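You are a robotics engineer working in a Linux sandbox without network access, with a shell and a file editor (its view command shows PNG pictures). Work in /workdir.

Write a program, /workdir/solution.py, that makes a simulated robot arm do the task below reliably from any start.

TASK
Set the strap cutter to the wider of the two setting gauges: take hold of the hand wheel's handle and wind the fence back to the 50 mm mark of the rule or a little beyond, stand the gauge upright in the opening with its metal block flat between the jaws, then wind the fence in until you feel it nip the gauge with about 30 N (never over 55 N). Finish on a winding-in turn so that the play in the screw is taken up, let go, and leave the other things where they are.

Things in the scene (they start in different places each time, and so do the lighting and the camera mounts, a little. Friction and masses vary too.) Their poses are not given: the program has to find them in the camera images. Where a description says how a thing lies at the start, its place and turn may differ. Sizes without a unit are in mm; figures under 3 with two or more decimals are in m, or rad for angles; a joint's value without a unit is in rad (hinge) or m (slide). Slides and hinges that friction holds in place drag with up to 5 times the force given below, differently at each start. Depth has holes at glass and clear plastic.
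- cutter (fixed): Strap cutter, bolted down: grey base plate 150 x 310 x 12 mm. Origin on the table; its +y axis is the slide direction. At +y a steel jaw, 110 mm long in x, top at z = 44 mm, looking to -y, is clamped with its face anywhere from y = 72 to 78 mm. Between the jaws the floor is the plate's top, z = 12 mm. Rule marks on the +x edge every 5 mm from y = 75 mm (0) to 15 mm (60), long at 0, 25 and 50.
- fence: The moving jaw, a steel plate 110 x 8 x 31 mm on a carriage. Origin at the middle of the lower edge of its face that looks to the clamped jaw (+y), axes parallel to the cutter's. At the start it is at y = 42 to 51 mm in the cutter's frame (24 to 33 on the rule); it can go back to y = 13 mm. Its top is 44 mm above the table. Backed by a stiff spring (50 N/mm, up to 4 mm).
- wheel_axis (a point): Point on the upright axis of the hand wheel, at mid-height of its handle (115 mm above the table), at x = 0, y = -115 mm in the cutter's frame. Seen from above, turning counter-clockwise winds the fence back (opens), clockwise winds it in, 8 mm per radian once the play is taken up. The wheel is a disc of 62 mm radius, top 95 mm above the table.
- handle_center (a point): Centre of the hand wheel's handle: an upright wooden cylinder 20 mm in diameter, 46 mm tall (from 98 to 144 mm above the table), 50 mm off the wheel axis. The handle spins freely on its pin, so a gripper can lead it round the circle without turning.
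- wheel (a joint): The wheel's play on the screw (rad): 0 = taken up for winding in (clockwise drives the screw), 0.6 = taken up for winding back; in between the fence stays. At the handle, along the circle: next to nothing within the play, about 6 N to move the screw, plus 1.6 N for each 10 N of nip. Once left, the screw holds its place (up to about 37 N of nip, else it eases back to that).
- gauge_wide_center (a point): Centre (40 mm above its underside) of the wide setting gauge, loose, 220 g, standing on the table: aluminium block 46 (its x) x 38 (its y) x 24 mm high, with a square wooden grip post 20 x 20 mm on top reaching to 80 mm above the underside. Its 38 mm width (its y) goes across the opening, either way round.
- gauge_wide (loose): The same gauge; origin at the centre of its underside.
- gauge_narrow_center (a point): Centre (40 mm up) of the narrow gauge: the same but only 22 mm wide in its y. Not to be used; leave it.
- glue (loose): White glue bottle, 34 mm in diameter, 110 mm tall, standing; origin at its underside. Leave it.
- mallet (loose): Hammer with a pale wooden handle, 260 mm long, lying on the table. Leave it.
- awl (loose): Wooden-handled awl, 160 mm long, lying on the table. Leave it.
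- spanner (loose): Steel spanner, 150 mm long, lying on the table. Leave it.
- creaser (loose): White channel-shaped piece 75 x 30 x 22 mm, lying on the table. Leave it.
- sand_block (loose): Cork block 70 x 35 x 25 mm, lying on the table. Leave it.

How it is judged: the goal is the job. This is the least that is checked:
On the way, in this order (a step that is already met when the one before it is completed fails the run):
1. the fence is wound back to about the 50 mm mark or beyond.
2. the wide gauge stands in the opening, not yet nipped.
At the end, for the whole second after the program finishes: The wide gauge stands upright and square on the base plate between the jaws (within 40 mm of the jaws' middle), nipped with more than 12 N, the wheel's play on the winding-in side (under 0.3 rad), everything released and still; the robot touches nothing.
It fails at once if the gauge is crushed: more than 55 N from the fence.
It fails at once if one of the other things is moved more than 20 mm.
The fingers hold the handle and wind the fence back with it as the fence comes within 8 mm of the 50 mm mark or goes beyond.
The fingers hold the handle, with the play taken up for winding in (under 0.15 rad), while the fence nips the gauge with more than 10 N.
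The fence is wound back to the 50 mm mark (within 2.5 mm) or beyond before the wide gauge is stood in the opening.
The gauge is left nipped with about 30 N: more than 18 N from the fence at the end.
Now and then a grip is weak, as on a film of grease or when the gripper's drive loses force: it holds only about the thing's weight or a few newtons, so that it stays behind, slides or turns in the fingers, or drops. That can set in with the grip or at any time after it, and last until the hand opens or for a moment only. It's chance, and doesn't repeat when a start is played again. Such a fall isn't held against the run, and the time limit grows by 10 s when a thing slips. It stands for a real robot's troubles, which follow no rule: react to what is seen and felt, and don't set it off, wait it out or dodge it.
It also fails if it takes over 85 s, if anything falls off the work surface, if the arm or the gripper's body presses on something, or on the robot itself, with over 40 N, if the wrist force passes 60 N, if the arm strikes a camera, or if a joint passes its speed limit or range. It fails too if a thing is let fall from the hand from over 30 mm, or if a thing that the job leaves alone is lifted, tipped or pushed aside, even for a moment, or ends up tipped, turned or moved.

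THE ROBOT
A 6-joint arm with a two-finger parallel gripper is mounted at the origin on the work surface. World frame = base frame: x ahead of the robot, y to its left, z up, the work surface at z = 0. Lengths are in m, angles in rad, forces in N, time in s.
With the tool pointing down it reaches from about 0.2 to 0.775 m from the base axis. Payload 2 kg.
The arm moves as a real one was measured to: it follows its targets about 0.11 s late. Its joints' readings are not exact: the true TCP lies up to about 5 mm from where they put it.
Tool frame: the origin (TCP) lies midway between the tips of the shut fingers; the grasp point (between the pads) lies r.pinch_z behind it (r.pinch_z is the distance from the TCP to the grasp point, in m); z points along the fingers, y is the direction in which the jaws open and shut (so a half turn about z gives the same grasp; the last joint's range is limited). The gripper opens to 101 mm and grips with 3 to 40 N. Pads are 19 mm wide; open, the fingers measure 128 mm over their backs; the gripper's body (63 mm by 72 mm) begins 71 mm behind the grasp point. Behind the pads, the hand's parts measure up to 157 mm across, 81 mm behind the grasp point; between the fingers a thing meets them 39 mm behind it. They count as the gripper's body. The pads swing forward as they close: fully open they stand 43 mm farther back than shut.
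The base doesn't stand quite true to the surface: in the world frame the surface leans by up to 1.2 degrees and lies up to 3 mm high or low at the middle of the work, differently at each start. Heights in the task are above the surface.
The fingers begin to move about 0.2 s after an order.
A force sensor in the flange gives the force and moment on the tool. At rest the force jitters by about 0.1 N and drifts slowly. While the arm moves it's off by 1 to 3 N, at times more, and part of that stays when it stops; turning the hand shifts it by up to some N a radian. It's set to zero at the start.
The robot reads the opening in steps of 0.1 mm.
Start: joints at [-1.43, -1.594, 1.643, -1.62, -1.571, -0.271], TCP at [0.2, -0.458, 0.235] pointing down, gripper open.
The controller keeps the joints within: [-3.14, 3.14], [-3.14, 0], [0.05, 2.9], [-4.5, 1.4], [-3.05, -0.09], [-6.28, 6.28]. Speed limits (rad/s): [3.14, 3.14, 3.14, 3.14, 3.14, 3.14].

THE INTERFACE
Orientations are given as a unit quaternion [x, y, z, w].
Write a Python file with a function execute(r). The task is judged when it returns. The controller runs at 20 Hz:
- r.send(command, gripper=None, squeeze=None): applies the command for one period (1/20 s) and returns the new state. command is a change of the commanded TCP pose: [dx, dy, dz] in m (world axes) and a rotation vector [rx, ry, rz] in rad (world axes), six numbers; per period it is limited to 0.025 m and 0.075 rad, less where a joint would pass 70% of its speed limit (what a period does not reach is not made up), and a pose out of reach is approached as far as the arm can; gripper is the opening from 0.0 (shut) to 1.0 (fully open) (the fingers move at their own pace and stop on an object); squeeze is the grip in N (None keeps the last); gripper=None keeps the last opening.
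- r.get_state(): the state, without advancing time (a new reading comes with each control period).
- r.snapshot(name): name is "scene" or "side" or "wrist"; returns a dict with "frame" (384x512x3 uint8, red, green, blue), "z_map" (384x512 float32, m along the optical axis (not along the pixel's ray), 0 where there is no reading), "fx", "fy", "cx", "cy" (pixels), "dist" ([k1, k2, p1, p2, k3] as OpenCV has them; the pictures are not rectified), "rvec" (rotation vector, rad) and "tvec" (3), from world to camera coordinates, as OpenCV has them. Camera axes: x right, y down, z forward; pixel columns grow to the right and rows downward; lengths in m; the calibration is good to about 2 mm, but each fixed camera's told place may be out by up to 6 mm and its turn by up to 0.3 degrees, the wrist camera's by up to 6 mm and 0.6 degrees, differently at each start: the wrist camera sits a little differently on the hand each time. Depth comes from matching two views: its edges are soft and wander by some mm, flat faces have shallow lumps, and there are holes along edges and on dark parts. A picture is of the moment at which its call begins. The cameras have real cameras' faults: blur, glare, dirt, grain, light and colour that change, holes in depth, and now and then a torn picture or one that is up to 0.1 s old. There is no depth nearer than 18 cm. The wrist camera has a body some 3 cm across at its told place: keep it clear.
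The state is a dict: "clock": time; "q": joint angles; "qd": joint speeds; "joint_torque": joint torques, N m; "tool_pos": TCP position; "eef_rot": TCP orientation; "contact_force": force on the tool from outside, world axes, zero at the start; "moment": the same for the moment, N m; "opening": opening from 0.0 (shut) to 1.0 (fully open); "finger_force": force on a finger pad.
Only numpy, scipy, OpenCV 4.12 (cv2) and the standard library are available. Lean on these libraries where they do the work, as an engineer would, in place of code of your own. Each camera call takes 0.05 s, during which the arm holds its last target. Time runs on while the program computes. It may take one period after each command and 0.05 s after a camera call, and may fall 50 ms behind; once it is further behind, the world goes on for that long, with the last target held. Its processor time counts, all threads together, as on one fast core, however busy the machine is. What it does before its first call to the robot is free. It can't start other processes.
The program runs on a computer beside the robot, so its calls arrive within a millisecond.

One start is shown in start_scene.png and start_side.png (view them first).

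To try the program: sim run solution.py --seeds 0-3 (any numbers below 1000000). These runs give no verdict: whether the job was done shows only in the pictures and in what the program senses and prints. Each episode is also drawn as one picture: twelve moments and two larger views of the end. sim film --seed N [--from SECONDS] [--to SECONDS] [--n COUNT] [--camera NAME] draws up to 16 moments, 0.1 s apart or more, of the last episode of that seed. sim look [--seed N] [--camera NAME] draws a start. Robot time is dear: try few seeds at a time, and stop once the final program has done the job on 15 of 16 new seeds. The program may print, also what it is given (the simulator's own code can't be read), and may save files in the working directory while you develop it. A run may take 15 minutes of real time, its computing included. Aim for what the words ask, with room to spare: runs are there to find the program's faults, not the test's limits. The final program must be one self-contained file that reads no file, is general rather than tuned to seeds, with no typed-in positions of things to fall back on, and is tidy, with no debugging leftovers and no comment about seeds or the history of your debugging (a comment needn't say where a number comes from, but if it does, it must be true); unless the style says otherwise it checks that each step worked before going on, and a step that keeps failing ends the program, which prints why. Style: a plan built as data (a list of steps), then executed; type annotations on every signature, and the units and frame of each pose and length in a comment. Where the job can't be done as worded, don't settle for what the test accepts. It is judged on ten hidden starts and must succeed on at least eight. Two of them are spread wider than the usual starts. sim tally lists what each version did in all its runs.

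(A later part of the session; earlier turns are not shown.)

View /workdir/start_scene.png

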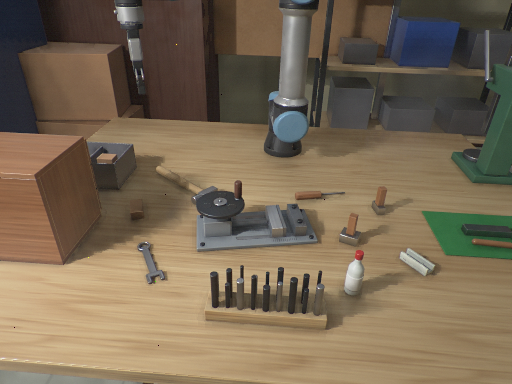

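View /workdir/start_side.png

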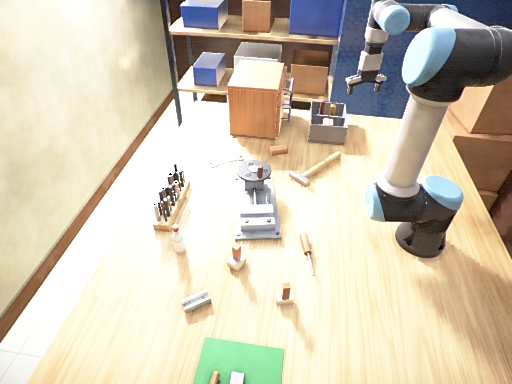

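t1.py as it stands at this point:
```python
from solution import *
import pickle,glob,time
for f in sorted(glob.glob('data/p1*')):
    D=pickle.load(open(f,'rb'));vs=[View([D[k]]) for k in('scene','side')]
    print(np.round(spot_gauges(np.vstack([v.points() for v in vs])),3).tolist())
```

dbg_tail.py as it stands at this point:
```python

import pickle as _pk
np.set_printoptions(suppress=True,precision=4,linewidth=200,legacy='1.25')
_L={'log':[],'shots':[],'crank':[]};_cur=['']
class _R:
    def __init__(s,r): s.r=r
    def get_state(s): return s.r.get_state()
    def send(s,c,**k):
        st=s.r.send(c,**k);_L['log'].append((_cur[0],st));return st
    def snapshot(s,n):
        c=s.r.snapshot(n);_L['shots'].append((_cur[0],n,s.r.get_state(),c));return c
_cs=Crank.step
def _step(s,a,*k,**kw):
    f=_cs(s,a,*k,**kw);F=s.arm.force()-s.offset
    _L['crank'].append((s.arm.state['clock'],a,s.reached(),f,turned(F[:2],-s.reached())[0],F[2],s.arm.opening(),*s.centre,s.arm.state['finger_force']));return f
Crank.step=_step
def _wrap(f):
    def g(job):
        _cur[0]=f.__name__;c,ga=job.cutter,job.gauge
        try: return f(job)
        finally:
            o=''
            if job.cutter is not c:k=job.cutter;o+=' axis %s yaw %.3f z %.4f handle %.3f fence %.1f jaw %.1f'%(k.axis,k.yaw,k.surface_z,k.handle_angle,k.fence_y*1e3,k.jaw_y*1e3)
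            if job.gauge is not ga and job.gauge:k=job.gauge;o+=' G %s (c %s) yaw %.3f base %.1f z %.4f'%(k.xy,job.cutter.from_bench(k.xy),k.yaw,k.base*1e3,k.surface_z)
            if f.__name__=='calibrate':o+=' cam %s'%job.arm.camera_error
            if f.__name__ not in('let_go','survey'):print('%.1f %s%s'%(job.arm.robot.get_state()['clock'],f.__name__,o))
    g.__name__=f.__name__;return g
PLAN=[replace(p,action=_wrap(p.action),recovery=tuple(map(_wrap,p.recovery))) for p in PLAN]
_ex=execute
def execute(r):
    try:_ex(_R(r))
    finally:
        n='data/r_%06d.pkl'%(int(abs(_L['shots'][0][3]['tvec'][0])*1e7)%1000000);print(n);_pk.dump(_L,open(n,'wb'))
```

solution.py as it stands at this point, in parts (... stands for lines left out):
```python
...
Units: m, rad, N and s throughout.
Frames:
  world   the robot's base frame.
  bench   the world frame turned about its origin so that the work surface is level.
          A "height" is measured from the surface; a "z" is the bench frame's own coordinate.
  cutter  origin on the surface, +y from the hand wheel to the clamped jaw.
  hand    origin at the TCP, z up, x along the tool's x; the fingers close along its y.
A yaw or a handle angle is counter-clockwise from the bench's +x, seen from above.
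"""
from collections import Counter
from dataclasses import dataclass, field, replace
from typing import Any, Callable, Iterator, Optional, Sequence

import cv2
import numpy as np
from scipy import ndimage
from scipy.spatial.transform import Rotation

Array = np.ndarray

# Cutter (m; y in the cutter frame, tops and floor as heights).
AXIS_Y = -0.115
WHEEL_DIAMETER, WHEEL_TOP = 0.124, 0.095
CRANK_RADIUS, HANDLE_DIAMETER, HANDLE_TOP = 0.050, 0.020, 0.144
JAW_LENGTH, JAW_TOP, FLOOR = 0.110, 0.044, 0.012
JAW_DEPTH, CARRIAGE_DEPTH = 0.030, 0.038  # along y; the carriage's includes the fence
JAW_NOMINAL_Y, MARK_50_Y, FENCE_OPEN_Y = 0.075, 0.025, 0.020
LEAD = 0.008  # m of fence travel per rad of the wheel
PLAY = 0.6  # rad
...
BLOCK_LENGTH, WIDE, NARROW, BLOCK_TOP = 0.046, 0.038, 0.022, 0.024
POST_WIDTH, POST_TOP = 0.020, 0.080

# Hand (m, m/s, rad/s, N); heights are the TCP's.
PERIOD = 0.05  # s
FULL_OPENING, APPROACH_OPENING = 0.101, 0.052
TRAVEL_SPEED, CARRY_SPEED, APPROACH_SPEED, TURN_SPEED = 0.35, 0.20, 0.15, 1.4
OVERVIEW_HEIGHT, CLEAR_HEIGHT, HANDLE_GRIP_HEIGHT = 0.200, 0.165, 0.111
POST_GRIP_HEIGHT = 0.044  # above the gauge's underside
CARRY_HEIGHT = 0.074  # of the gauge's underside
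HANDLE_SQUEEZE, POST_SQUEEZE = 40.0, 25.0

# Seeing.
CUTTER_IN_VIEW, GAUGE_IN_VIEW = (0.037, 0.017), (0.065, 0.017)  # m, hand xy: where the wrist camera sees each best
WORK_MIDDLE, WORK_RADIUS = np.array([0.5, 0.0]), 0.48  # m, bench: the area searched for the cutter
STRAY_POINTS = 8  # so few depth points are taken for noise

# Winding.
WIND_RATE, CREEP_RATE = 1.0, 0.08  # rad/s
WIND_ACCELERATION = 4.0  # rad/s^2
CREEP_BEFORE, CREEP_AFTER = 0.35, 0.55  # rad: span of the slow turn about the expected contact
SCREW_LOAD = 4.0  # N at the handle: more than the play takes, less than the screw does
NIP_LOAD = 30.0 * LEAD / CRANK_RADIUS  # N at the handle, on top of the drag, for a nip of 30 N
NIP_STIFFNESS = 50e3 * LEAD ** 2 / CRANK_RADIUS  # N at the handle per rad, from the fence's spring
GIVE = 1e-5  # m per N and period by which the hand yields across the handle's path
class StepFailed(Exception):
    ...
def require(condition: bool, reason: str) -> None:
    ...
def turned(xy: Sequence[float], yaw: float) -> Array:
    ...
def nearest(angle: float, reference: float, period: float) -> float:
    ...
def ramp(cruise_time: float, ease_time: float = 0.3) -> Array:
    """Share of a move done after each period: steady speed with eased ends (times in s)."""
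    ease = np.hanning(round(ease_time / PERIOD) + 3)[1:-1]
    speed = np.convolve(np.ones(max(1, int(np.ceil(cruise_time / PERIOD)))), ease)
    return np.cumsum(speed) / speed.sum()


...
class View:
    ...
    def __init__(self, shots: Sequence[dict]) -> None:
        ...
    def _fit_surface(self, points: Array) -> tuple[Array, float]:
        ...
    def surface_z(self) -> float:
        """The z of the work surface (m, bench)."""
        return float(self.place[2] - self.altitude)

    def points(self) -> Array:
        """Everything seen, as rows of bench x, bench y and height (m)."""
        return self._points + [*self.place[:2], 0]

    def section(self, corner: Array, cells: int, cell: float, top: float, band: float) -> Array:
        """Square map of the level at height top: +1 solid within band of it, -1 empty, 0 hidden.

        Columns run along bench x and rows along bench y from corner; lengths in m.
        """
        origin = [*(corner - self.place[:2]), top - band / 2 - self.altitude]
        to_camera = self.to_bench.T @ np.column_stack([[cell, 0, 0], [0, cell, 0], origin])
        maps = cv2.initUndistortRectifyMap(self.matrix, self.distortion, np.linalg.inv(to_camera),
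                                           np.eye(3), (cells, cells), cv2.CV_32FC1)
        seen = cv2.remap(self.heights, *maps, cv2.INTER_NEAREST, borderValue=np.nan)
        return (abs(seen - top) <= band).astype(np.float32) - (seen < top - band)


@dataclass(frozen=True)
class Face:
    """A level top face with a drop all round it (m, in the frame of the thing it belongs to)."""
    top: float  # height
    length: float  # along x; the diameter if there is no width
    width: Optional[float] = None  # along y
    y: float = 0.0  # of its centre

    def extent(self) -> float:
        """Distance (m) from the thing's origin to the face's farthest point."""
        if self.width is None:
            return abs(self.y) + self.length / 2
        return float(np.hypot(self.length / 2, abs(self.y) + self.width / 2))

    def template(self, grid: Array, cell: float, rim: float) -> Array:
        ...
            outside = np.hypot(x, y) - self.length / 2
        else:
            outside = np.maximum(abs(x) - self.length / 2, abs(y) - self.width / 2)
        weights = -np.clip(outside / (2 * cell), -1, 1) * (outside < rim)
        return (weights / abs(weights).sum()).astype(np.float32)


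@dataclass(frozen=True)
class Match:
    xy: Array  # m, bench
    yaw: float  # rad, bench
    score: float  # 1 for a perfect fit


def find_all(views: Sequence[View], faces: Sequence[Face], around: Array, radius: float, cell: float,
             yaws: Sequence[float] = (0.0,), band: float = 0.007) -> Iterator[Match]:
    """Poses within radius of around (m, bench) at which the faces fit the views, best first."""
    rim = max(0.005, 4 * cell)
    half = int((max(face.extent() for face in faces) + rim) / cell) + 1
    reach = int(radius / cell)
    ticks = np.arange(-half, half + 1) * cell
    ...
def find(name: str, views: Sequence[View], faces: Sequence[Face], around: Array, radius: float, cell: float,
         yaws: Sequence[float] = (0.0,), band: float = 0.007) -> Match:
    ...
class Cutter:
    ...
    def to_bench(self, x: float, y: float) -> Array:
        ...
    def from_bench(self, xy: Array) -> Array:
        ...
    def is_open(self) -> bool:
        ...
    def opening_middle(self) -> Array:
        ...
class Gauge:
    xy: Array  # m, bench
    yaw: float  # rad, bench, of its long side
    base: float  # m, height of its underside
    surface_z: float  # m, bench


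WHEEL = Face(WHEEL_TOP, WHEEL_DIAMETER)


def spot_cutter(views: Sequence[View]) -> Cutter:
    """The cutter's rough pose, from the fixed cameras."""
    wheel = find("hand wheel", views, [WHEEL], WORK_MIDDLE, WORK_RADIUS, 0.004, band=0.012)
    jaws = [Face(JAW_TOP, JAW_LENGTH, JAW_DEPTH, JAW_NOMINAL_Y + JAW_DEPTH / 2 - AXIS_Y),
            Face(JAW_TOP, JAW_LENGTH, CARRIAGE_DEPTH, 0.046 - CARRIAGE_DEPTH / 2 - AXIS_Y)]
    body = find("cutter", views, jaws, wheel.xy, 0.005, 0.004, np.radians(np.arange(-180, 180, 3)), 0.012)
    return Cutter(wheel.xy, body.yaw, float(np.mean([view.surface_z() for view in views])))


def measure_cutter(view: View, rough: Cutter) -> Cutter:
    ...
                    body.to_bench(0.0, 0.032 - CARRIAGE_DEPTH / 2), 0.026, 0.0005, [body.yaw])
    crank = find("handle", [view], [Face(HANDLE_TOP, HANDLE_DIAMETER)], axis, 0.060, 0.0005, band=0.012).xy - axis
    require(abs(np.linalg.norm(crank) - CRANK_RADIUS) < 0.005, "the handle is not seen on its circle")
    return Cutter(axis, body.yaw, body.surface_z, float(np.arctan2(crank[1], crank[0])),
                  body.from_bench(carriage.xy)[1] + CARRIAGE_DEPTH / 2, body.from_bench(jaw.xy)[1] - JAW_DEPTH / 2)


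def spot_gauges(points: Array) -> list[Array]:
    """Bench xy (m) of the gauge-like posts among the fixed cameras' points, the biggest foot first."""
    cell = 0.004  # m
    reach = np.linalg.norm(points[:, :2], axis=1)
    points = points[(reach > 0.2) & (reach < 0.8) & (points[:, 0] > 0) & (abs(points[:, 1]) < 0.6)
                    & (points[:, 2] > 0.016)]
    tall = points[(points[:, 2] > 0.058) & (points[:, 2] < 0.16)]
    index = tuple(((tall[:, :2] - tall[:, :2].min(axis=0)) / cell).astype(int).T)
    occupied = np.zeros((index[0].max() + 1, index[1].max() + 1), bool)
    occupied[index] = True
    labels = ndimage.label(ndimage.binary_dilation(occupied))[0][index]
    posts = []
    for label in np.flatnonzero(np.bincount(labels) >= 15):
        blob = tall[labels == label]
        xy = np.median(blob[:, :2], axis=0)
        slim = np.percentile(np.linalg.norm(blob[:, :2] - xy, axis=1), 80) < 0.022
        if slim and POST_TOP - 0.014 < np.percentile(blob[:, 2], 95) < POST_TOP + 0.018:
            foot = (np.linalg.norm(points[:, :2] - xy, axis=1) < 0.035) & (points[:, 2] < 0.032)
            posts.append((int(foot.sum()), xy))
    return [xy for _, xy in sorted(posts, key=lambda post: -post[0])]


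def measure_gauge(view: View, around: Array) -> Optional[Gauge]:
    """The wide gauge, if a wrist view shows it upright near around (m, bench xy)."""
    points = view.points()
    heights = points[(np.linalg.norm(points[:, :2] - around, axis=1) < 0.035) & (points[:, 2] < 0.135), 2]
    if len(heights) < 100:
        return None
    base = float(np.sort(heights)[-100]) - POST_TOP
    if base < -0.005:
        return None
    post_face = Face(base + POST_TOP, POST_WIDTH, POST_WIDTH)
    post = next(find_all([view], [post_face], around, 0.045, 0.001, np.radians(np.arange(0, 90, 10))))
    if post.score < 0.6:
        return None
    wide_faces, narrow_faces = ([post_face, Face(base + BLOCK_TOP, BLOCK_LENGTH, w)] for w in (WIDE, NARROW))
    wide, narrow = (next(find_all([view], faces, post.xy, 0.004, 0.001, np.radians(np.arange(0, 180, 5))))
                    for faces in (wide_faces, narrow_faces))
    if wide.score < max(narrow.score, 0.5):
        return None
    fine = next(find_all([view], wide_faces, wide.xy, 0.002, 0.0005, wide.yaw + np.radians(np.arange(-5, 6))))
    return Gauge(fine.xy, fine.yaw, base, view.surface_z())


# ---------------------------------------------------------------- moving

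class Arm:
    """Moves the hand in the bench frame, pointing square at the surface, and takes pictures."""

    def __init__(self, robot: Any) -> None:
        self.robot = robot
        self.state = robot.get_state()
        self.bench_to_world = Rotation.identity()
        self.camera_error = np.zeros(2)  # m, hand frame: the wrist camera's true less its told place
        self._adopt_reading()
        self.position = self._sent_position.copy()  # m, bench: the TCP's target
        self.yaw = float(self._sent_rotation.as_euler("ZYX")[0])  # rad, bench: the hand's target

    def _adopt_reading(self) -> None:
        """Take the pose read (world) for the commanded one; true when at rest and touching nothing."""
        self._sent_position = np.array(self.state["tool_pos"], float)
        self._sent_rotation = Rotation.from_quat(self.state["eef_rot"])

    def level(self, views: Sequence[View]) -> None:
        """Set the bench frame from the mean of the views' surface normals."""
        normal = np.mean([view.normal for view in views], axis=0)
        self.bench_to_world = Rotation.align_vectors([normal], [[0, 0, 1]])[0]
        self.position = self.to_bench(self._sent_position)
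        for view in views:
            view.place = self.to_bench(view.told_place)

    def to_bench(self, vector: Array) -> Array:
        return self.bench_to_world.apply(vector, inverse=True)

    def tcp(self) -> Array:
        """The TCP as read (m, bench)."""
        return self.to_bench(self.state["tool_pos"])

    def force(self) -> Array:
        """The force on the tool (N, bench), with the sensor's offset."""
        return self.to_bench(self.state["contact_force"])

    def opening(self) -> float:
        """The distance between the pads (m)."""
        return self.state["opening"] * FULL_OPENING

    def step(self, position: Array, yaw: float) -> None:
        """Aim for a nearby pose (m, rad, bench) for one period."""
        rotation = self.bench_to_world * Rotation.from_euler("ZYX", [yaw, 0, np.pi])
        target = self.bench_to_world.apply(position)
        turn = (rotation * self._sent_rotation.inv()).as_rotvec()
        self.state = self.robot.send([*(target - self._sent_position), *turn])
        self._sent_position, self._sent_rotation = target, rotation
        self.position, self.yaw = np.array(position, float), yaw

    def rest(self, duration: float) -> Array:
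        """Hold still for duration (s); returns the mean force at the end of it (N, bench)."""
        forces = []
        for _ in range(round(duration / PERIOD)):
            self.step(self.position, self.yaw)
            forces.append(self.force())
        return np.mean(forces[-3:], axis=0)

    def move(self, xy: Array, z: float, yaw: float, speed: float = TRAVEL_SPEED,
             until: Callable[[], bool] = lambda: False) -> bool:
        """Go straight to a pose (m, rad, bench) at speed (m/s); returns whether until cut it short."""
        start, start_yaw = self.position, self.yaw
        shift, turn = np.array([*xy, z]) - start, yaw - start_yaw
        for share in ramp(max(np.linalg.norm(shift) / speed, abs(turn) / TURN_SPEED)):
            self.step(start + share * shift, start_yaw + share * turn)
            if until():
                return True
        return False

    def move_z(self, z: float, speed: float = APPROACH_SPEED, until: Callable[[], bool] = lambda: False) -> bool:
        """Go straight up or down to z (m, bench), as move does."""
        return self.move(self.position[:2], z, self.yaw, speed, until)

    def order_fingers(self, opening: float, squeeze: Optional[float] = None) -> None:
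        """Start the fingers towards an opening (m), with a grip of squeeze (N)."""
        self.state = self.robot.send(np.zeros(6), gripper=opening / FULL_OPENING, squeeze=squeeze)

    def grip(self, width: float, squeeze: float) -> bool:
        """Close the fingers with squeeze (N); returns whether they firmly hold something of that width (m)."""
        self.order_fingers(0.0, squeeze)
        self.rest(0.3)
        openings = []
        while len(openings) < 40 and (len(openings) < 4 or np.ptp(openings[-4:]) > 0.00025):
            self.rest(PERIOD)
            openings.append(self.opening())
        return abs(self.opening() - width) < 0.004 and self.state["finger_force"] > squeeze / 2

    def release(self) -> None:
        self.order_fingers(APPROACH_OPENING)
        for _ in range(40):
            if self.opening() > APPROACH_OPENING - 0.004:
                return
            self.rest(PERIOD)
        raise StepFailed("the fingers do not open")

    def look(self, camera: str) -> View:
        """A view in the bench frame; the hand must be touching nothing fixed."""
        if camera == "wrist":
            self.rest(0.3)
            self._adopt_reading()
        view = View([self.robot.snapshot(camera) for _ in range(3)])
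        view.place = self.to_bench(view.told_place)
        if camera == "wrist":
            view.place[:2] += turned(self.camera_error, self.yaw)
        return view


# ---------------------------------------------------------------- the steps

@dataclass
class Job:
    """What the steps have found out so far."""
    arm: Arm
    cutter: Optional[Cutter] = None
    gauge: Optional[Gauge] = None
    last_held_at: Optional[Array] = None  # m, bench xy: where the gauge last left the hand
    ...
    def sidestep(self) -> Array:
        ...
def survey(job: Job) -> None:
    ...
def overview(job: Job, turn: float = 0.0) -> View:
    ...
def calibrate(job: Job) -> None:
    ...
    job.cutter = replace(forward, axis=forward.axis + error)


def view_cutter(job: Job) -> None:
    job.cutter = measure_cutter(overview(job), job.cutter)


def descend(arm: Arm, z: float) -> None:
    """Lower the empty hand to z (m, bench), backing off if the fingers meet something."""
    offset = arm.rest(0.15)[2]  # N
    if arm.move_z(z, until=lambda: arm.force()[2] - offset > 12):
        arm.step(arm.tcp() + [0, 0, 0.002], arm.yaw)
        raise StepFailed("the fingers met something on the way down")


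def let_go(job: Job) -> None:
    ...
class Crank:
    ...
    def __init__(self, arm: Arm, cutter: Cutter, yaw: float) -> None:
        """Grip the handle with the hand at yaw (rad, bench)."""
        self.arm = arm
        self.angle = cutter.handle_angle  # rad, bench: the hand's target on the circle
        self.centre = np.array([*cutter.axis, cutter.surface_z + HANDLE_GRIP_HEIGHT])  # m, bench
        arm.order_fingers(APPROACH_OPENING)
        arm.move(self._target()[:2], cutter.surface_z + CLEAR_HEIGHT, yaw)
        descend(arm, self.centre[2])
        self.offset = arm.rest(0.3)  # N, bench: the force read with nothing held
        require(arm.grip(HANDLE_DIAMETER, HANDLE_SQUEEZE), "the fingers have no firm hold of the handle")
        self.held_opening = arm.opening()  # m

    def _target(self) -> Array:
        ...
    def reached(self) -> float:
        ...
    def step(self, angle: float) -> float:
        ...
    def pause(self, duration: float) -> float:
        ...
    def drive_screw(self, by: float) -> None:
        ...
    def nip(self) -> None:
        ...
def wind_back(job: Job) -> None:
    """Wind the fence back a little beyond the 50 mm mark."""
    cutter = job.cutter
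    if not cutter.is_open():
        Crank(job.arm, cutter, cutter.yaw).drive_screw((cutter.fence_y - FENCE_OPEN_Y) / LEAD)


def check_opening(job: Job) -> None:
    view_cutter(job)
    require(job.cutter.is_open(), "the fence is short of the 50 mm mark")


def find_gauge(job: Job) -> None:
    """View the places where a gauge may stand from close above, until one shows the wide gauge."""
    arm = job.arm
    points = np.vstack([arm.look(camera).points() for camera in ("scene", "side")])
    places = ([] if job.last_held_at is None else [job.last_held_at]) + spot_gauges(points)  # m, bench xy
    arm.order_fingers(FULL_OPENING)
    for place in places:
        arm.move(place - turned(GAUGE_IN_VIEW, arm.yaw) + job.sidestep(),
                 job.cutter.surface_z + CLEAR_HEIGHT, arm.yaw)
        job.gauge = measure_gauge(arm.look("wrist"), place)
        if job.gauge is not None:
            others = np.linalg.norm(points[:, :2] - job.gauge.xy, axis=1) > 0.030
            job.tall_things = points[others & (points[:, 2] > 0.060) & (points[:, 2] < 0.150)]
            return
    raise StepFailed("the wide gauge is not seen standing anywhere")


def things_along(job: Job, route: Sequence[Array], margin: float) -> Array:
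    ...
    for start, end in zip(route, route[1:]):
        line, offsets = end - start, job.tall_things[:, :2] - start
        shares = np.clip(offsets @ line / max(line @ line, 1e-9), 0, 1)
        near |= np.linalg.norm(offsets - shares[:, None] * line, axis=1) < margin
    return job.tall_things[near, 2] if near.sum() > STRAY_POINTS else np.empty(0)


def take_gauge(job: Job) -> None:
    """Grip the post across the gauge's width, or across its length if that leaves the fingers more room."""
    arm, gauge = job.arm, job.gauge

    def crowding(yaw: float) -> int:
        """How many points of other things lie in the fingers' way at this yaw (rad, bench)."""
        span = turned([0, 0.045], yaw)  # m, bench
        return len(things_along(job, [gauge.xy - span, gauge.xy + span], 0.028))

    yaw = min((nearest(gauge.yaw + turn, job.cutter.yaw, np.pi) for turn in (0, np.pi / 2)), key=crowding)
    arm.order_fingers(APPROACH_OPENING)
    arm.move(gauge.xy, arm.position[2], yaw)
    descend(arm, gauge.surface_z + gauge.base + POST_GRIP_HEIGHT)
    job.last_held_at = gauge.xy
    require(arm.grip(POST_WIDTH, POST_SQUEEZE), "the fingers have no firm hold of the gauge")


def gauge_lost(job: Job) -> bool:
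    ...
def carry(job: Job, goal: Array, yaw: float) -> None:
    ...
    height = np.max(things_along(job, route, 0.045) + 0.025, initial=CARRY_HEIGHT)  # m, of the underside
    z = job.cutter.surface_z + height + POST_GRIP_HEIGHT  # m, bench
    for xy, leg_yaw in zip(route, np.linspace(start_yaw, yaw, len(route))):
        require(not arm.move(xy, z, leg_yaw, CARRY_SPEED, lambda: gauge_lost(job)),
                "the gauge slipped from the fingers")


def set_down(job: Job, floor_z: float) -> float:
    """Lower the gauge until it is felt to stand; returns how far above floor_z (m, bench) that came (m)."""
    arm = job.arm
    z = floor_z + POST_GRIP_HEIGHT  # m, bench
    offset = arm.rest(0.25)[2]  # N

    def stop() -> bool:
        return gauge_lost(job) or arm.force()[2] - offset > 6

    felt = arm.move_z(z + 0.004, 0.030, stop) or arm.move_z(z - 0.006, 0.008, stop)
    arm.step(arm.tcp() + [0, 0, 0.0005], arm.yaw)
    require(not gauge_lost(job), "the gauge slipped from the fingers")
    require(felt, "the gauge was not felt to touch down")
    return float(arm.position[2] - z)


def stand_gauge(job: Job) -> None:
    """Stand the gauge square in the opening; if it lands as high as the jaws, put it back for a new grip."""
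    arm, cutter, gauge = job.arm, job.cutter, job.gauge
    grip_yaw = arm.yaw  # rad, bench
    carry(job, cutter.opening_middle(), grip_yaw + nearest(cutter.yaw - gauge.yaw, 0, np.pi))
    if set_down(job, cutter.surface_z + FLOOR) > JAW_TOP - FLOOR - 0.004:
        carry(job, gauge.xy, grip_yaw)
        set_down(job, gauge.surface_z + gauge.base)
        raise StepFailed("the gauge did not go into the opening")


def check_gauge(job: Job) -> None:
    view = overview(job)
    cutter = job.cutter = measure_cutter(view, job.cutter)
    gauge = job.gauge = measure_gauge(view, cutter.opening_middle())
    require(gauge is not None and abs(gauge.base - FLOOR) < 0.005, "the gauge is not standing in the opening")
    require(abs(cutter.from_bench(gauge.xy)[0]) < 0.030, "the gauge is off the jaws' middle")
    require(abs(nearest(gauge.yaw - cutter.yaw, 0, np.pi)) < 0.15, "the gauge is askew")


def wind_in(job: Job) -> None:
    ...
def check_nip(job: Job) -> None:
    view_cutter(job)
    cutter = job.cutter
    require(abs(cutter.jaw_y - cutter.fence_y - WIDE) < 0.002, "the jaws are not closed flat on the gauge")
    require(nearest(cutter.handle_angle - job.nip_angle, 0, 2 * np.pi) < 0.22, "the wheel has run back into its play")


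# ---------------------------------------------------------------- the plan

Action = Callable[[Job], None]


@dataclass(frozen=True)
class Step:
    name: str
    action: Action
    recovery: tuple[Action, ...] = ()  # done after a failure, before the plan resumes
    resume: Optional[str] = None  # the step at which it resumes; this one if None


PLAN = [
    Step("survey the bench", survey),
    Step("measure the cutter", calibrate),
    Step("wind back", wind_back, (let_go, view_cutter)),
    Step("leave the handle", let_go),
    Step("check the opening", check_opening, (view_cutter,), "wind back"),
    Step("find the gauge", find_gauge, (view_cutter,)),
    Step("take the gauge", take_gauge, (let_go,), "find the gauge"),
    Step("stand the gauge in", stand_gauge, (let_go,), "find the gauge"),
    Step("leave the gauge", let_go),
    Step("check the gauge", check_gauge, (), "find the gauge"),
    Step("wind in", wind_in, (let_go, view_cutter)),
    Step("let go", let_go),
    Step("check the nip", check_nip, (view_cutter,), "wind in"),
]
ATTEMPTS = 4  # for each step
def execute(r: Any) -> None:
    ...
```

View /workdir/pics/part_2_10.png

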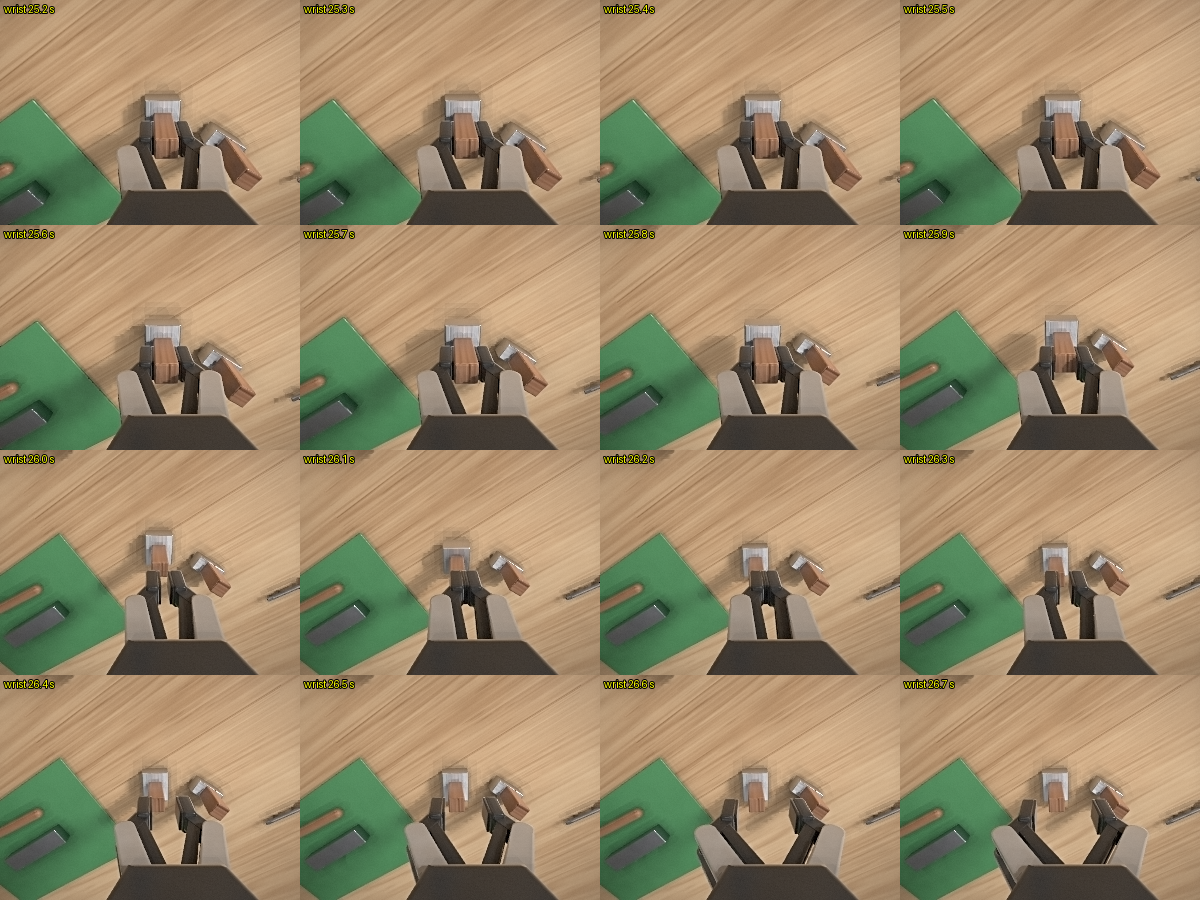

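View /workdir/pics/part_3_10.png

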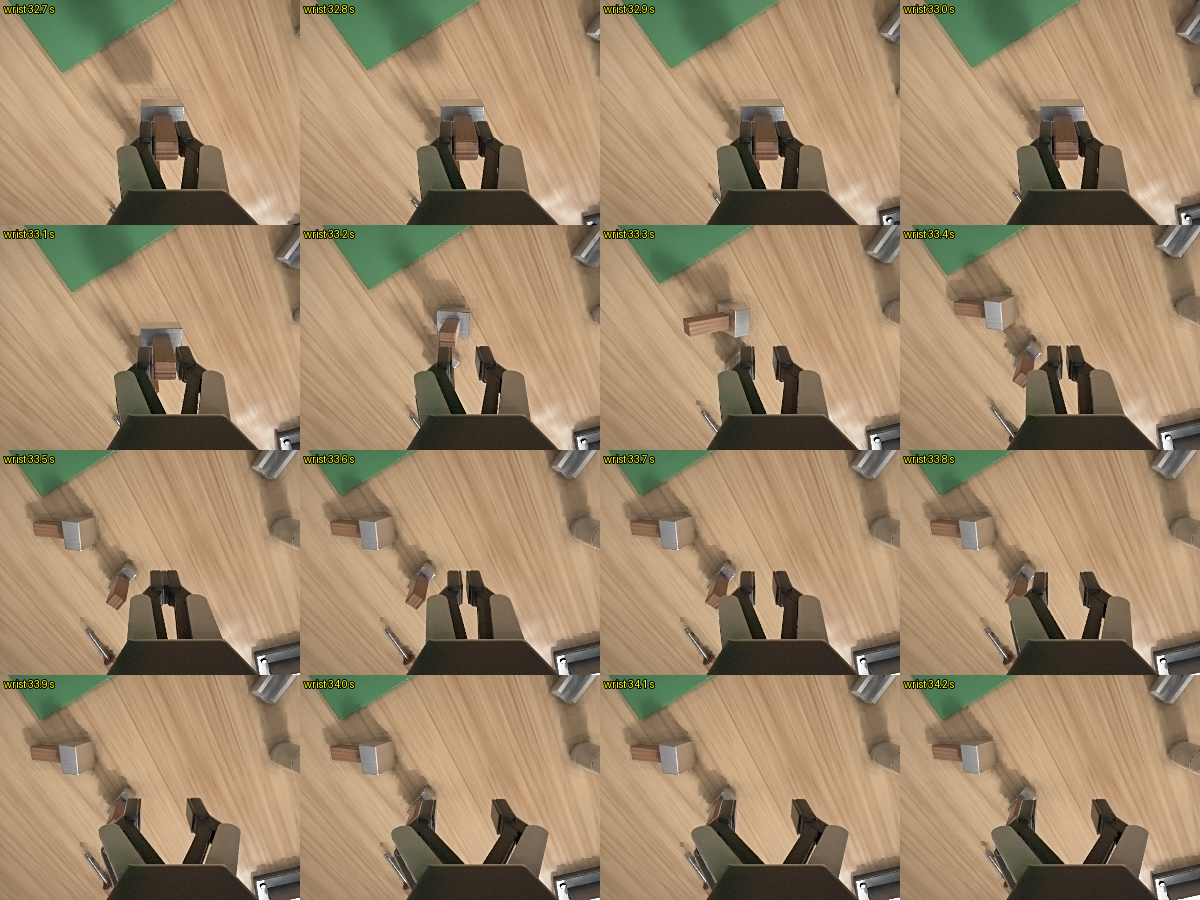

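```bash
cd /workdir; python3 - <<'E'
s=open('solution.py').read()
def sub(a,b):
    global s
    assert s.count(a)==1,(a,s.count(a)); s=s.replace(a,b)
def between(a,b,new):
    global s
    i=s.index(a);j=s.index(b,i);s=s[:i]+new+s[j:]
between('def spot_gauges','# ---------------------------------------------------------------- moving','''def spot_gauges(points: Array) -> list[Array]:
    """Bench xy (m) of the gauge-like posts among the fixed cameras' points, the biggest foot first."""
    edges = np.arange(-0.6, 0.8, 0.004)  # m, bench x and y
    tall = points[(points[:, 2] > 0.058) & (points[:, 2] < 0.16)]
    density = ndimage.gaussian_filter(np.histogram2d(tall[:, 0], tall[:, 1], edges)[0], 2.0)
    posts = []
    for peak in edges[np.argwhere((density == ndimage.maximum_filter(density, 13)) & (density > 0.3))]:
        distances = np.linalg.norm(tall[:, :2] - peak, axis=1)
        post = tall[distances < 0.022]
        slim = len(post) > 0.7 * np.sum(distances < 0.034)
        if slim and POST_TOP - 0.014 < np.percentile(post[:, 2], 95) < POST_TOP + 0.014:
            xy = np.median(post[:, :2], axis=0)
            foot = (np.linalg.norm(points[:, :2] - xy, axis=1) < 0.035) & (points[:, 2] < 0.032)
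            posts.append((int(foot.sum()), xy))
    return [xy for _, xy in sorted(posts, key=lambda post: -post[0]) if 0.2 < np.linalg.norm(xy) < 0.79]


def measure_gauge(view: View, around: Array) -> Optional[Gauge]:
    """The wide gauge, if a wrist view shows it upright near around (m, bench xy)."""
    for base in (0.0, FLOOR, JAW_TOP):
        post_face = Face(base + POST_TOP, POST_WIDTH, POST_WIDTH)
        wide_faces, narrow_faces = ([post_face, Face(base + BLOCK_TOP, BLOCK_LENGTH, w)] for w in (WIDE, NARROW))
        for post in find_all([view], [post_face], around, 0.045, 0.001, np.radians(np.arange(0, 90, 10))):
            if post.score < 0.55:
                break
            wide, narrow = (next(find_all([view], faces, post.xy, 0.004, 0.001, np.radians(np.arange(0, 180, 5))))
                            for faces in (wide_faces, narrow_faces))
            if wide.score > max(narrow.score, 0.45):
                fine = next(find_all([view], wide_faces, wide.xy, 0.002, 0.0005,
                                     wide.yaw + np.radians(np.arange(-5, 6))))
                return Gauge(fine.xy, fine.yaw, view.height_at(fine.xy) - POST_TOP, view.surface_z())
    return None


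def measure_fallen_gauge(view: View, around: Array) -> Optional[FallenGauge]:
    """The wide gauge, if a wrist view shows it lying on the surface near around (m, bench xy)."""
    ways = [[Face(high, broad, BLOCK_TOP, BLOCK_TOP / 2 - FALLEN_GRIP),
             Face(0.026, POST_WIDTH, POST_TOP - BLOCK_TOP, (POST_TOP + BLOCK_TOP) / 2 - FALLEN_GRIP)]
            for high, broad in ((WIDE, BLOCK_LENGTH), (BLOCK_LENGTH, WIDE))]
    fits = [(next(find_all([view], faces, around, 0.13, 0.002, np.radians(np.arange(0, 360, 10)), 0.009)), faces)
            for faces in ways]
    rough, faces = max(fits, key=lambda fit: fit[0].score)
    fine = next(find_all([view], faces, rough.xy, 0.006, 0.001, rough.yaw + np.radians(np.arange(-8, 9, 2)), 0.009))
    if fine.score < 0.65:
        return None
    heading = fine.yaw + np.pi / 2
    near, far = (view.height_at(fine.xy + turned([along, 0], heading)) for along in (-0.012, 0.012))
    if np.isnan(near + far):
        return None
    return FallenGauge(fine.xy, heading, float(np.arctan2(near - far, 0.024)), view.surface_z())


''')
sub('''WHEEL = Face(''','''@dataclass(frozen=True)
class FallenGauge:
    xy: Array  # m, bench: the place on its post to grip
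    heading: float  # rad, bench: the way its post points
    droop: float  # rad by which its post points below level
    surface_z: float  # m, bench


WHEEL = Face(''')
sub('''    def section(''','''    def height_at(self, xy: Array) -> float:
        """The height (m) of what is seen at xy (m, bench); NaN if nothing is."""
        points = self.points()
        heights = points[np.linalg.norm(points[:, :2] - xy, axis=1) < 0.006, 2]
        return float(np.median(heights)) if len(heights) else np.nan

    def section(''')
sub("CARRY_HEIGHT = 0.074","FALLEN_GRIP = 0.058  # from a lying gauge's underside along its post to the grasp point\nCARRY_HEIGHT = 0.074")
sub("HANDLE_SQUEEZE, POST_SQUEEZE = 40.0, 25.0","""FULL_SQUEEZE, POST_SQUEEZE = 40.0, 25.0
HAND_BALLS = np.array([  # m; hand-frame x, y, z and radius of balls that cover fingers, body, camera and wrist
    [0, -0.030, 0.055, 0.020], [0, 0.030, 0.055, 0.020], [0, -0.040, 0.100, 0.036], [0, 0.040, 0.100, 0.036],
    [0, 0, 0.110, 0.045], [0, 0, 0.170, 0.050], [0.087, 0.017, 0.173, 0.030], [0, 0, 0.240, 0.055],
    [0, 0, 0.320, 0.080]])""")
s=s.replace("HANDLE_SQUEEZE","FULL_SQUEEZE")
sub("A yaw or a handle angle is counter-clockwise from the bench's +x, seen from above.","A yaw or a handle angle is counter-clockwise from the bench's +x, seen from above.\nThe hand's lean tips its z towards its +x.")
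sub('''"""Moves the hand in the bench frame, pointing square at the surface, and takes pictures."""''','''"""Moves the hand in the bench frame and takes pictures."""''')
sub('''# rad, bench: the hand's target

''','''# rad, bench: the hand's target
        self.lean = 0.0  # rad: the hand's target

''')
sub("[yaw, 0, np.pi]","[yaw, self.lean, np.pi]")
between('    def move(','    def order_fingers','''    def move(self, xy: Array, z: float, yaw: float, speed: float = TRAVEL_SPEED,
             until: Callable[[], bool] = lambda: False, lean: float = 0.0) -> bool:
        """Go straight to a pose (m, rad, bench) at speed (m/s); returns whether until cut it short."""
        start, start_yaw, start_lean = self.position, self.yaw, self.lean
        shift, turn, tip = np.array([*xy, z]) - start, yaw - start_yaw, lean - start_lean
        turn_speed = TURN_SPEED * (0.7 if lean or start_lean else 1.0)  # a leaning wrist's joints turn faster
        for share in ramp(max(np.linalg.norm(shift) / speed, np.hypot(turn, tip) / turn_speed)):
            self.lean = lean - (1 - share) * tip
            self.step(start + share * shift, start_yaw + share * turn)
            if until():
                return True
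        return False

    def move_z(self, z: float, speed: float = APPROACH_SPEED, until: Callable[[], bool] = lambda: False) -> bool:
        """Go straight up or down to z (m, bench), as move does."""
        return self.move(self.position[:2], z, self.yaw, speed, until, self.lean)

''')
sub("    return np.cumsum(speed) / speed.sum()","    done = np.cumsum(speed)\n    return done / done[-1]")
between("    last_held_at: Optional","    nip_angle",'''    fallen: Optional[FallenGauge] = None
    first_stood_at: Optional[Array] = None  # m, bench xy: where the gauge was first found
    last_held_at: Optional[Array] = None  # m, bench xy: where the gauge last left the hand
    scenery: Optional[Array] = None  # m; points of the things other than the gauge: bench x, y and height
''')
sub('''def descend(arm: Arm, z: float) -> None:
    """Lower the empty hand to z (m, bench), backing''','''def descend(arm: Arm, z: float, speed: float = APPROACH_SPEED) -> None:
    """Lower the empty hand to z (m, bench) at speed (m/s), backing''')
sub("arm.move_z(z, until=lambda: arm.force()[2] - offset > 12)","arm.move_z(z, speed, lambda: arm.force()[2] - offset > 12)")
between('def find_gauge','def take_gauge','''def look_down(job: Job, place: Array, in_view: Sequence[float]) -> View:
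    """A wrist view with the place (m, bench xy) at in_view (m, hand xy)."""
    arm = job.arm
    arm.order_fingers(FULL_OPENING)
    arm.move(place - turned(in_view, arm.yaw) + job.sidestep(), job.cutter.surface_z + CLEAR_HEIGHT, arm.yaw)
    return arm.look("wrist")


def find_gauge(job: Job) -> None:
    """Look where the wide gauge left the hand, then at each post the fixed cameras show, until it is found."""
    points = np.vstack([job.arm.look(camera).points() for camera in ("scene", "side")])
    points = points[(points[:, 2] > 0.016) & (np.linalg.norm(points[:, :2], axis=1) < 1.1)]
    job.gauge = job.fallen = None
    if job.last_held_at is not None:
        view = look_down(job, job.last_held_at, DROP_IN_VIEW)
        job.gauge = measure_gauge(view, job.last_held_at)
        job.fallen = None if job.gauge else measure_fallen_gauge(view, job.last_held_at)
    for place in spot_gauges(points):
        if not (job.gauge or job.fallen):
            job.gauge = measure_gauge(look_down(job, place, GAUGE_IN_VIEW), place)
    found = job.gauge or job.fallen
    require(found is not None, "the wide gauge is not seen standing, or lying free on the surface")
    others = np.linalg.norm(points[:, :2] - found.xy, axis=1) > 0.030
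    job.scenery = points[others & (points[:, 2] < 0.150)]  # what is higher may be the arm
    if job.first_stood_at is None:
        job.first_stood_at = found.xy


def leaning_room(job: Job, tcp: Array, yaw: float, lean: float) -> float:
    """Room (m) round a leaning hand (rad), to things and to the wrist's reach; tcp is bench x, y, height (m)."""
    centres = tcp + Rotation.from_euler("ZY", [yaw, lean]).apply(HAND_BALLS[:, :3])
    gaps = np.minimum(cdist(centres, job.scenery[::3]).min(axis=1), centres[:, 2]) - HAND_BALLS[:, 3]
    wrist_reach = np.linalg.norm(centres[-1, :2])
    return float(min(gaps.min(), wrist_reach - 0.28, 0.78 - wrist_reach))


def right_gauge(job: Job) -> None:
    """If the gauge lies on its side, take it with the hand leaning one way and stand it by leaning the other."""
    arm, fallen = job.arm, job.fallen
    if fallen is None:
        return
    swing_z = fallen.surface_z + CLEAR_HEIGHT  # m, bench

    def tcp_for(grasp: Sequence[float], yaw: float, lean: float) -> Array:
        """The TCP for a grasp point (both m; bench x, y and height) at a yaw and lean (rad)."""
        return grasp - Rotation.from_euler("ZY", [yaw, lean]).apply([0, 0, arm.robot.pinch_z])

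    choices = []
    for side, slant in product((1, -1), np.radians([50, 40, 30])):
        yaw = nearest(fallen.heading + (0 if side > 0 else np.pi), 0, 2 * np.pi)
        take = (tcp_for([*fallen.xy, 0.025], yaw, side * slant), yaw, side * slant)
        take_room = leaning_room(job, *take)
        lean = side * (slant - np.pi / 2 - fallen.droop)
        for end_yaw in np.radians(np.arange(-180, 181, 30)):
            stand = (tcp_for([*job.first_stood_at, FALLEN_GRIP], end_yaw, lean), end_yaw, lean)
            room = min(take_room, leaning_room(job, *stand) - 0.01, 0.02)  # m
            effort = abs(yaw - arm.yaw) + abs(end_yaw - yaw) + 8 * abs(lean)  # rad
            if room > 0:
                choices.append((room - 0.002 * effort, take, stand))
    require(bool(choices), "there is no room to stand the fallen gauge up")
    _, (tcp, yaw, lean), (end_tcp, end_yaw, end_lean) = max(choices, key=lambda choice: choice[0])

    arm.order_fingers(2 * POST_WIDTH)
    arm.move(tcp[:2], swing_z, yaw, lean=lean)
    descend(arm, fallen.surface_z + tcp[2] + 0.020)
    descend(arm, fallen.surface_z + tcp[2], 0.030)
    require(arm.grip(POST_WIDTH, FULL_SQUEEZE), "the fingers have no firm hold of the fallen gauge")
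    lost = partial(gauge_lost, job)
    require(not (arm.move_z(swing_z, CARRY_SPEED, lost)
                 or arm.move(end_tcp[:2], swing_z, end_yaw, CARRY_SPEED, lost, end_lean)
                 or arm.move_z(fallen.surface_z + end_tcp[2] + 0.025, CARRY_SPEED, lost)),
            "the gauge slipped from the fingers")
    set_down(job, fallen.surface_z + end_tcp[2])
    let_go(job)
    job.gauge = measure_gauge(look_down(job, job.first_stood_at, GAUGE_IN_VIEW), job.first_stood_at)
    require(job.gauge is not None, "the gauge did not stay standing")


def things_along(job: Job, route: Sequence[Array], margin: float) -> Array:
    """Heights (m) of the points of things taller than the jaws within margin (m) of a route (m, bench xy)."""
    tall = job.scenery[job.scenery[:, 2] > 0.060]
    near = np.zeros(len(tall), bool)
    for start, end in zip(route, route[1:]):
        line, offsets = end - start, tall[:, :2] - start
        shares = np.clip(offsets @ line / max(line @ line, 1e-9), 0, 1)
        near |= np.linalg.norm(offsets - shares[:, None] * line, axis=1) < margin
    return tall[near, 2] if near.sum() > STRAY_POINTS else np.empty(0)


''')
sub('''def set_down(job: Job, floor_z: float) -> float:
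    """Lower the gauge until it is felt to stand; returns how far above floor_z (m, bench) that came (m)."""
    arm = job.arm
    z = floor_z + POST_GRIP_HEIGHT  # m, bench
''','''def set_down(job: Job, z: float) -> float:
    """Lower the gauge until it is felt to stand, expected with the TCP at z (m, bench); returns how early (m)."""
    arm = job.arm
''')
sub("z - 0.006, 0.008","z - 0.014, 0.008")
sub("set_down(job, cutter.surface_z + FLOOR)","set_down(job, cutter.surface_z + FLOOR + POST_GRIP_HEIGHT)")
sub("set_down(job, gauge.surface_z + gauge.base)","set_down(job, gauge.surface_z + gauge.base + POST_GRIP_HEIGHT)")
between("CUTTER_IN_VIEW, GAUGE","WORK_MIDDLE","""CUTTER_IN_VIEW = (0.037, 0.017)  # m, hand xy: where the wrist camera sees the whole cutter past the fingers
GAUGE_IN_VIEW = (0.065, 0.017)  # m, hand xy: nearly under the camera, so that a post hides little of its block
DROP_IN_VIEW = (0.0, 0.017)  # m, hand xy: where it sees well all round a place
""")
sub("from typing","from functools import partial\nfrom itertools import product\nfrom typing")
sub("from scipy.spatial.tr","from scipy.spatial.distance import cdist\nfrom scipy.spatial.tr")
sub('''    Step("take the gauge"''','''    Step("right the gauge if it fell", right_gauge, (let_go,), "find the gauge"),
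    Step("take the gauge"''')
open('solution.py','w').write(s)
t=open('dbg_tail.py').read()
t=t.replace("def __init__(s,r): s.r=r","def __init__(s,r): s.r=r;s.pinch_z=r.pinch_z;s.n=0")
t=t.replace("c=s.r.snapshot(n);_L['shots'].append((_cur[0],n,s.r.get_state(),c));return c","c=s.r.snapshot(n);s.n+=1\n        if s.n%3==0 and s.n<90:_L['shots'].append((_cur[0],n,s.r.get_state(),c))\n        return c")
t=t.replace("            if f.__name__=='calibrate'","            if f.__name__=='find_gauge' and job.fallen:o+=str(job.fallen)\n            if f.__name__=='calibrate'")
open('dbg_tail.py','w').write(t)
E
rm -f data/s9.pkl data/s10.pkl
cat > t1.py <<'E'
from solution import *
import solution as S,pickle,glob,time
fa=S.find_all;sc=[]
def f2(*a,**k):
    l=list(fa(*a,**k));sc.append(round(l[0].score,2));return iter(l)
S.find_all=f2
def lev(vs):
    L=Rotation.align_vectors([np.mean([v.normal for v in vs],0)],[[0,0,1]])[0]
    for v in vs:v.place=L.apply(v.told_place,inverse=True)
    return L
for f in sorted(glob.glob('data/s*')):
    D=pickle.load(open(f,'rb'))['shots'];g=lambda w,k:View([[c for n,kk,t,c in D if n==w and kk==k][-1]])
    vs=[g('find_gauge',k) for k in('scene','side')];L=lev(vs);P=np.vstack([v.points() for v in vs]);t=time.process_time();G=spot_gauges(P[P[:,2]>.016])
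    print(f,np.round(G,3).tolist(),round(time.process_time()-t,2))
    v=g('find_gauge','wrist');v.place=L.apply(v.told_place,inverse=True);sc.clear();m=measure_gauge(v,G[0]);print('  ',sc,m and round(m.base,4),end='');sc.clear();print(' fallen',measure_fallen_gauge(v,G[0]),sc)
    v=g('check_gauge','wrist');v.place=L.apply(v.told_place,inverse=True);sc.clear();c=measure_cutter(v,spot_cutter(vs));print('  ',sc,end='');sc.clear();m=measure_gauge(v,c.opening_middle());print('  ',sc,m and round(m.base,4),end='');sc.clear()
    v=g('check_opening','wrist');v.place=L.apply(v.told_place,inverse=True);print(' fallen',measure_fallen_gauge(v,c.opening_middle()),sc)
E
python3 t1.py
```

```text
data/s1.pkl [[0.58, 0.213], [0.451, 0.279]] 0.28
   [0.97, 0.82, 0.6, 0.82] -0.0001 fallen None [0.43, 0.46, 0.28]
   [0.84, 0.52, 0.92, 0.92, 0.97, 0.87]   [0.48, 0.96, 0.8, 0.62, 0.79] 0.0117 fallen None [0.43, 0.48, 0.45]
data/s11.pkl [[0.506, 0.352], [0.386, 0.252], [0.252, -0.514]] 0.3
   [0.96, 0.83, 0.58, 0.83] -0.0 fallen None [0.37, 0.41, 0.19]
   [0.43, 0.31, 0.92, 0.92, 0.97, 0.88]   [0.5, 0.98, 0.8, 0.63, 0.8] 0.0119 fallen None [0.41, 0.48, 0.45]
data/s2.pkl [[0.365, 0.37], [0.522, 0.237], [0.375, -0.511], [0.257, -0.505]] 0.33
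   [0.96, 0.81, 0.57, 0.81] 0.0002 fallen None [0.34, 0.37, 0.16]
   [0.82, 0.52, 0.92, 0.91, 0.97, 0.9]   [0.48, 0.96, 0.8, 0.62, 0.79] 0.0122 fallen None [0.41, 0.47, 0.45]
data/s3.pkl [[0.309, 0.368], [0.595, 0.289], [0.376, -0.56]] 0.23
   [0.97, 0.83, 0.61, 0.83] -0.0002 fallen None [0.35, 0.38, 0.19]
   [0.83, 0.5, 0.92, 0.93, 0.96, 0.93]   [0.48, 0.96, 0.8, 0.63, 0.79] 0.0118 fallen None [0.44, 0.49, 0.46]
data/s4.pkl [[0.346, 0.291], [0.556, 0.259], [0.378, -0.555]] 0.27
   [0.97, 0.83, 0.61, 0.83] 0.0001 fallen None [0.36, 0.39, 0.19]
   [0.87, 0.51, 0.92, 0.93, 0.97, 0.91]   [0.51, 0.96, 0.8, 0.64, 0.8] 0.012 fallen None [0.4, 0.47, 0.44]
data/s5.pkl [[0.339, 0.347], [0.539, 0.295]] 0.25
   [0.97, 0.83, 0.59, 0.83] -0.0 fallen None [0.33, 0.36, 0.17]
   [0.82, 0.52, 0.87, 0.9, 0.96, 0.88]   [0.49, 0.97, 0.79, 0.64, 0.78] 0.0119 fallen None [0.4, 0.47, 0.44]
data/s6.pkl [[0.573, 0.272], [0.401, 0.301]] 0.22
   [0.97, 0.82, 0.62, 0.82] -0.0001 fallen None [0.43, 0.5, 0.48]
   [0.85, 0.5, 0.92, 0.92, 0.98, 0.9]   [0.49, 0.99, 0.81, 0.65, 0.81] 0.0117 fallen None [0.41, 0.48, 0.46]
data/s7.pkl [[0.445, 0.285], [0.583, 0.238]] 0.22
   [0.97, 0.83, 0.61, 0.82] 0.0004 fallen None [0.35, 0.38, 0.18]
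   [0.84, 0.52, 0.93, 0.9, 0.98, 0.9]   [0.51, 0.96, 0.79, 0.64, 0.79] 0.0124 fallen None [0.45, 0.48, 0.31]
data/s8.pkl [[0.533, 0.231], [0.407, 0.249]] 0.19
   [0.96, 0.82, 0.59, 0.82] -0.0001 fallen None [0.4, 0.46, 0.44]
   [0.86, 0.54, 0.92, 0.92, 0.98, 0.92]   [0.49, 0.97, 0.8, 0.64, 0.79] 0.0117 fallen None [0.47, 0.5, 0.34]
```

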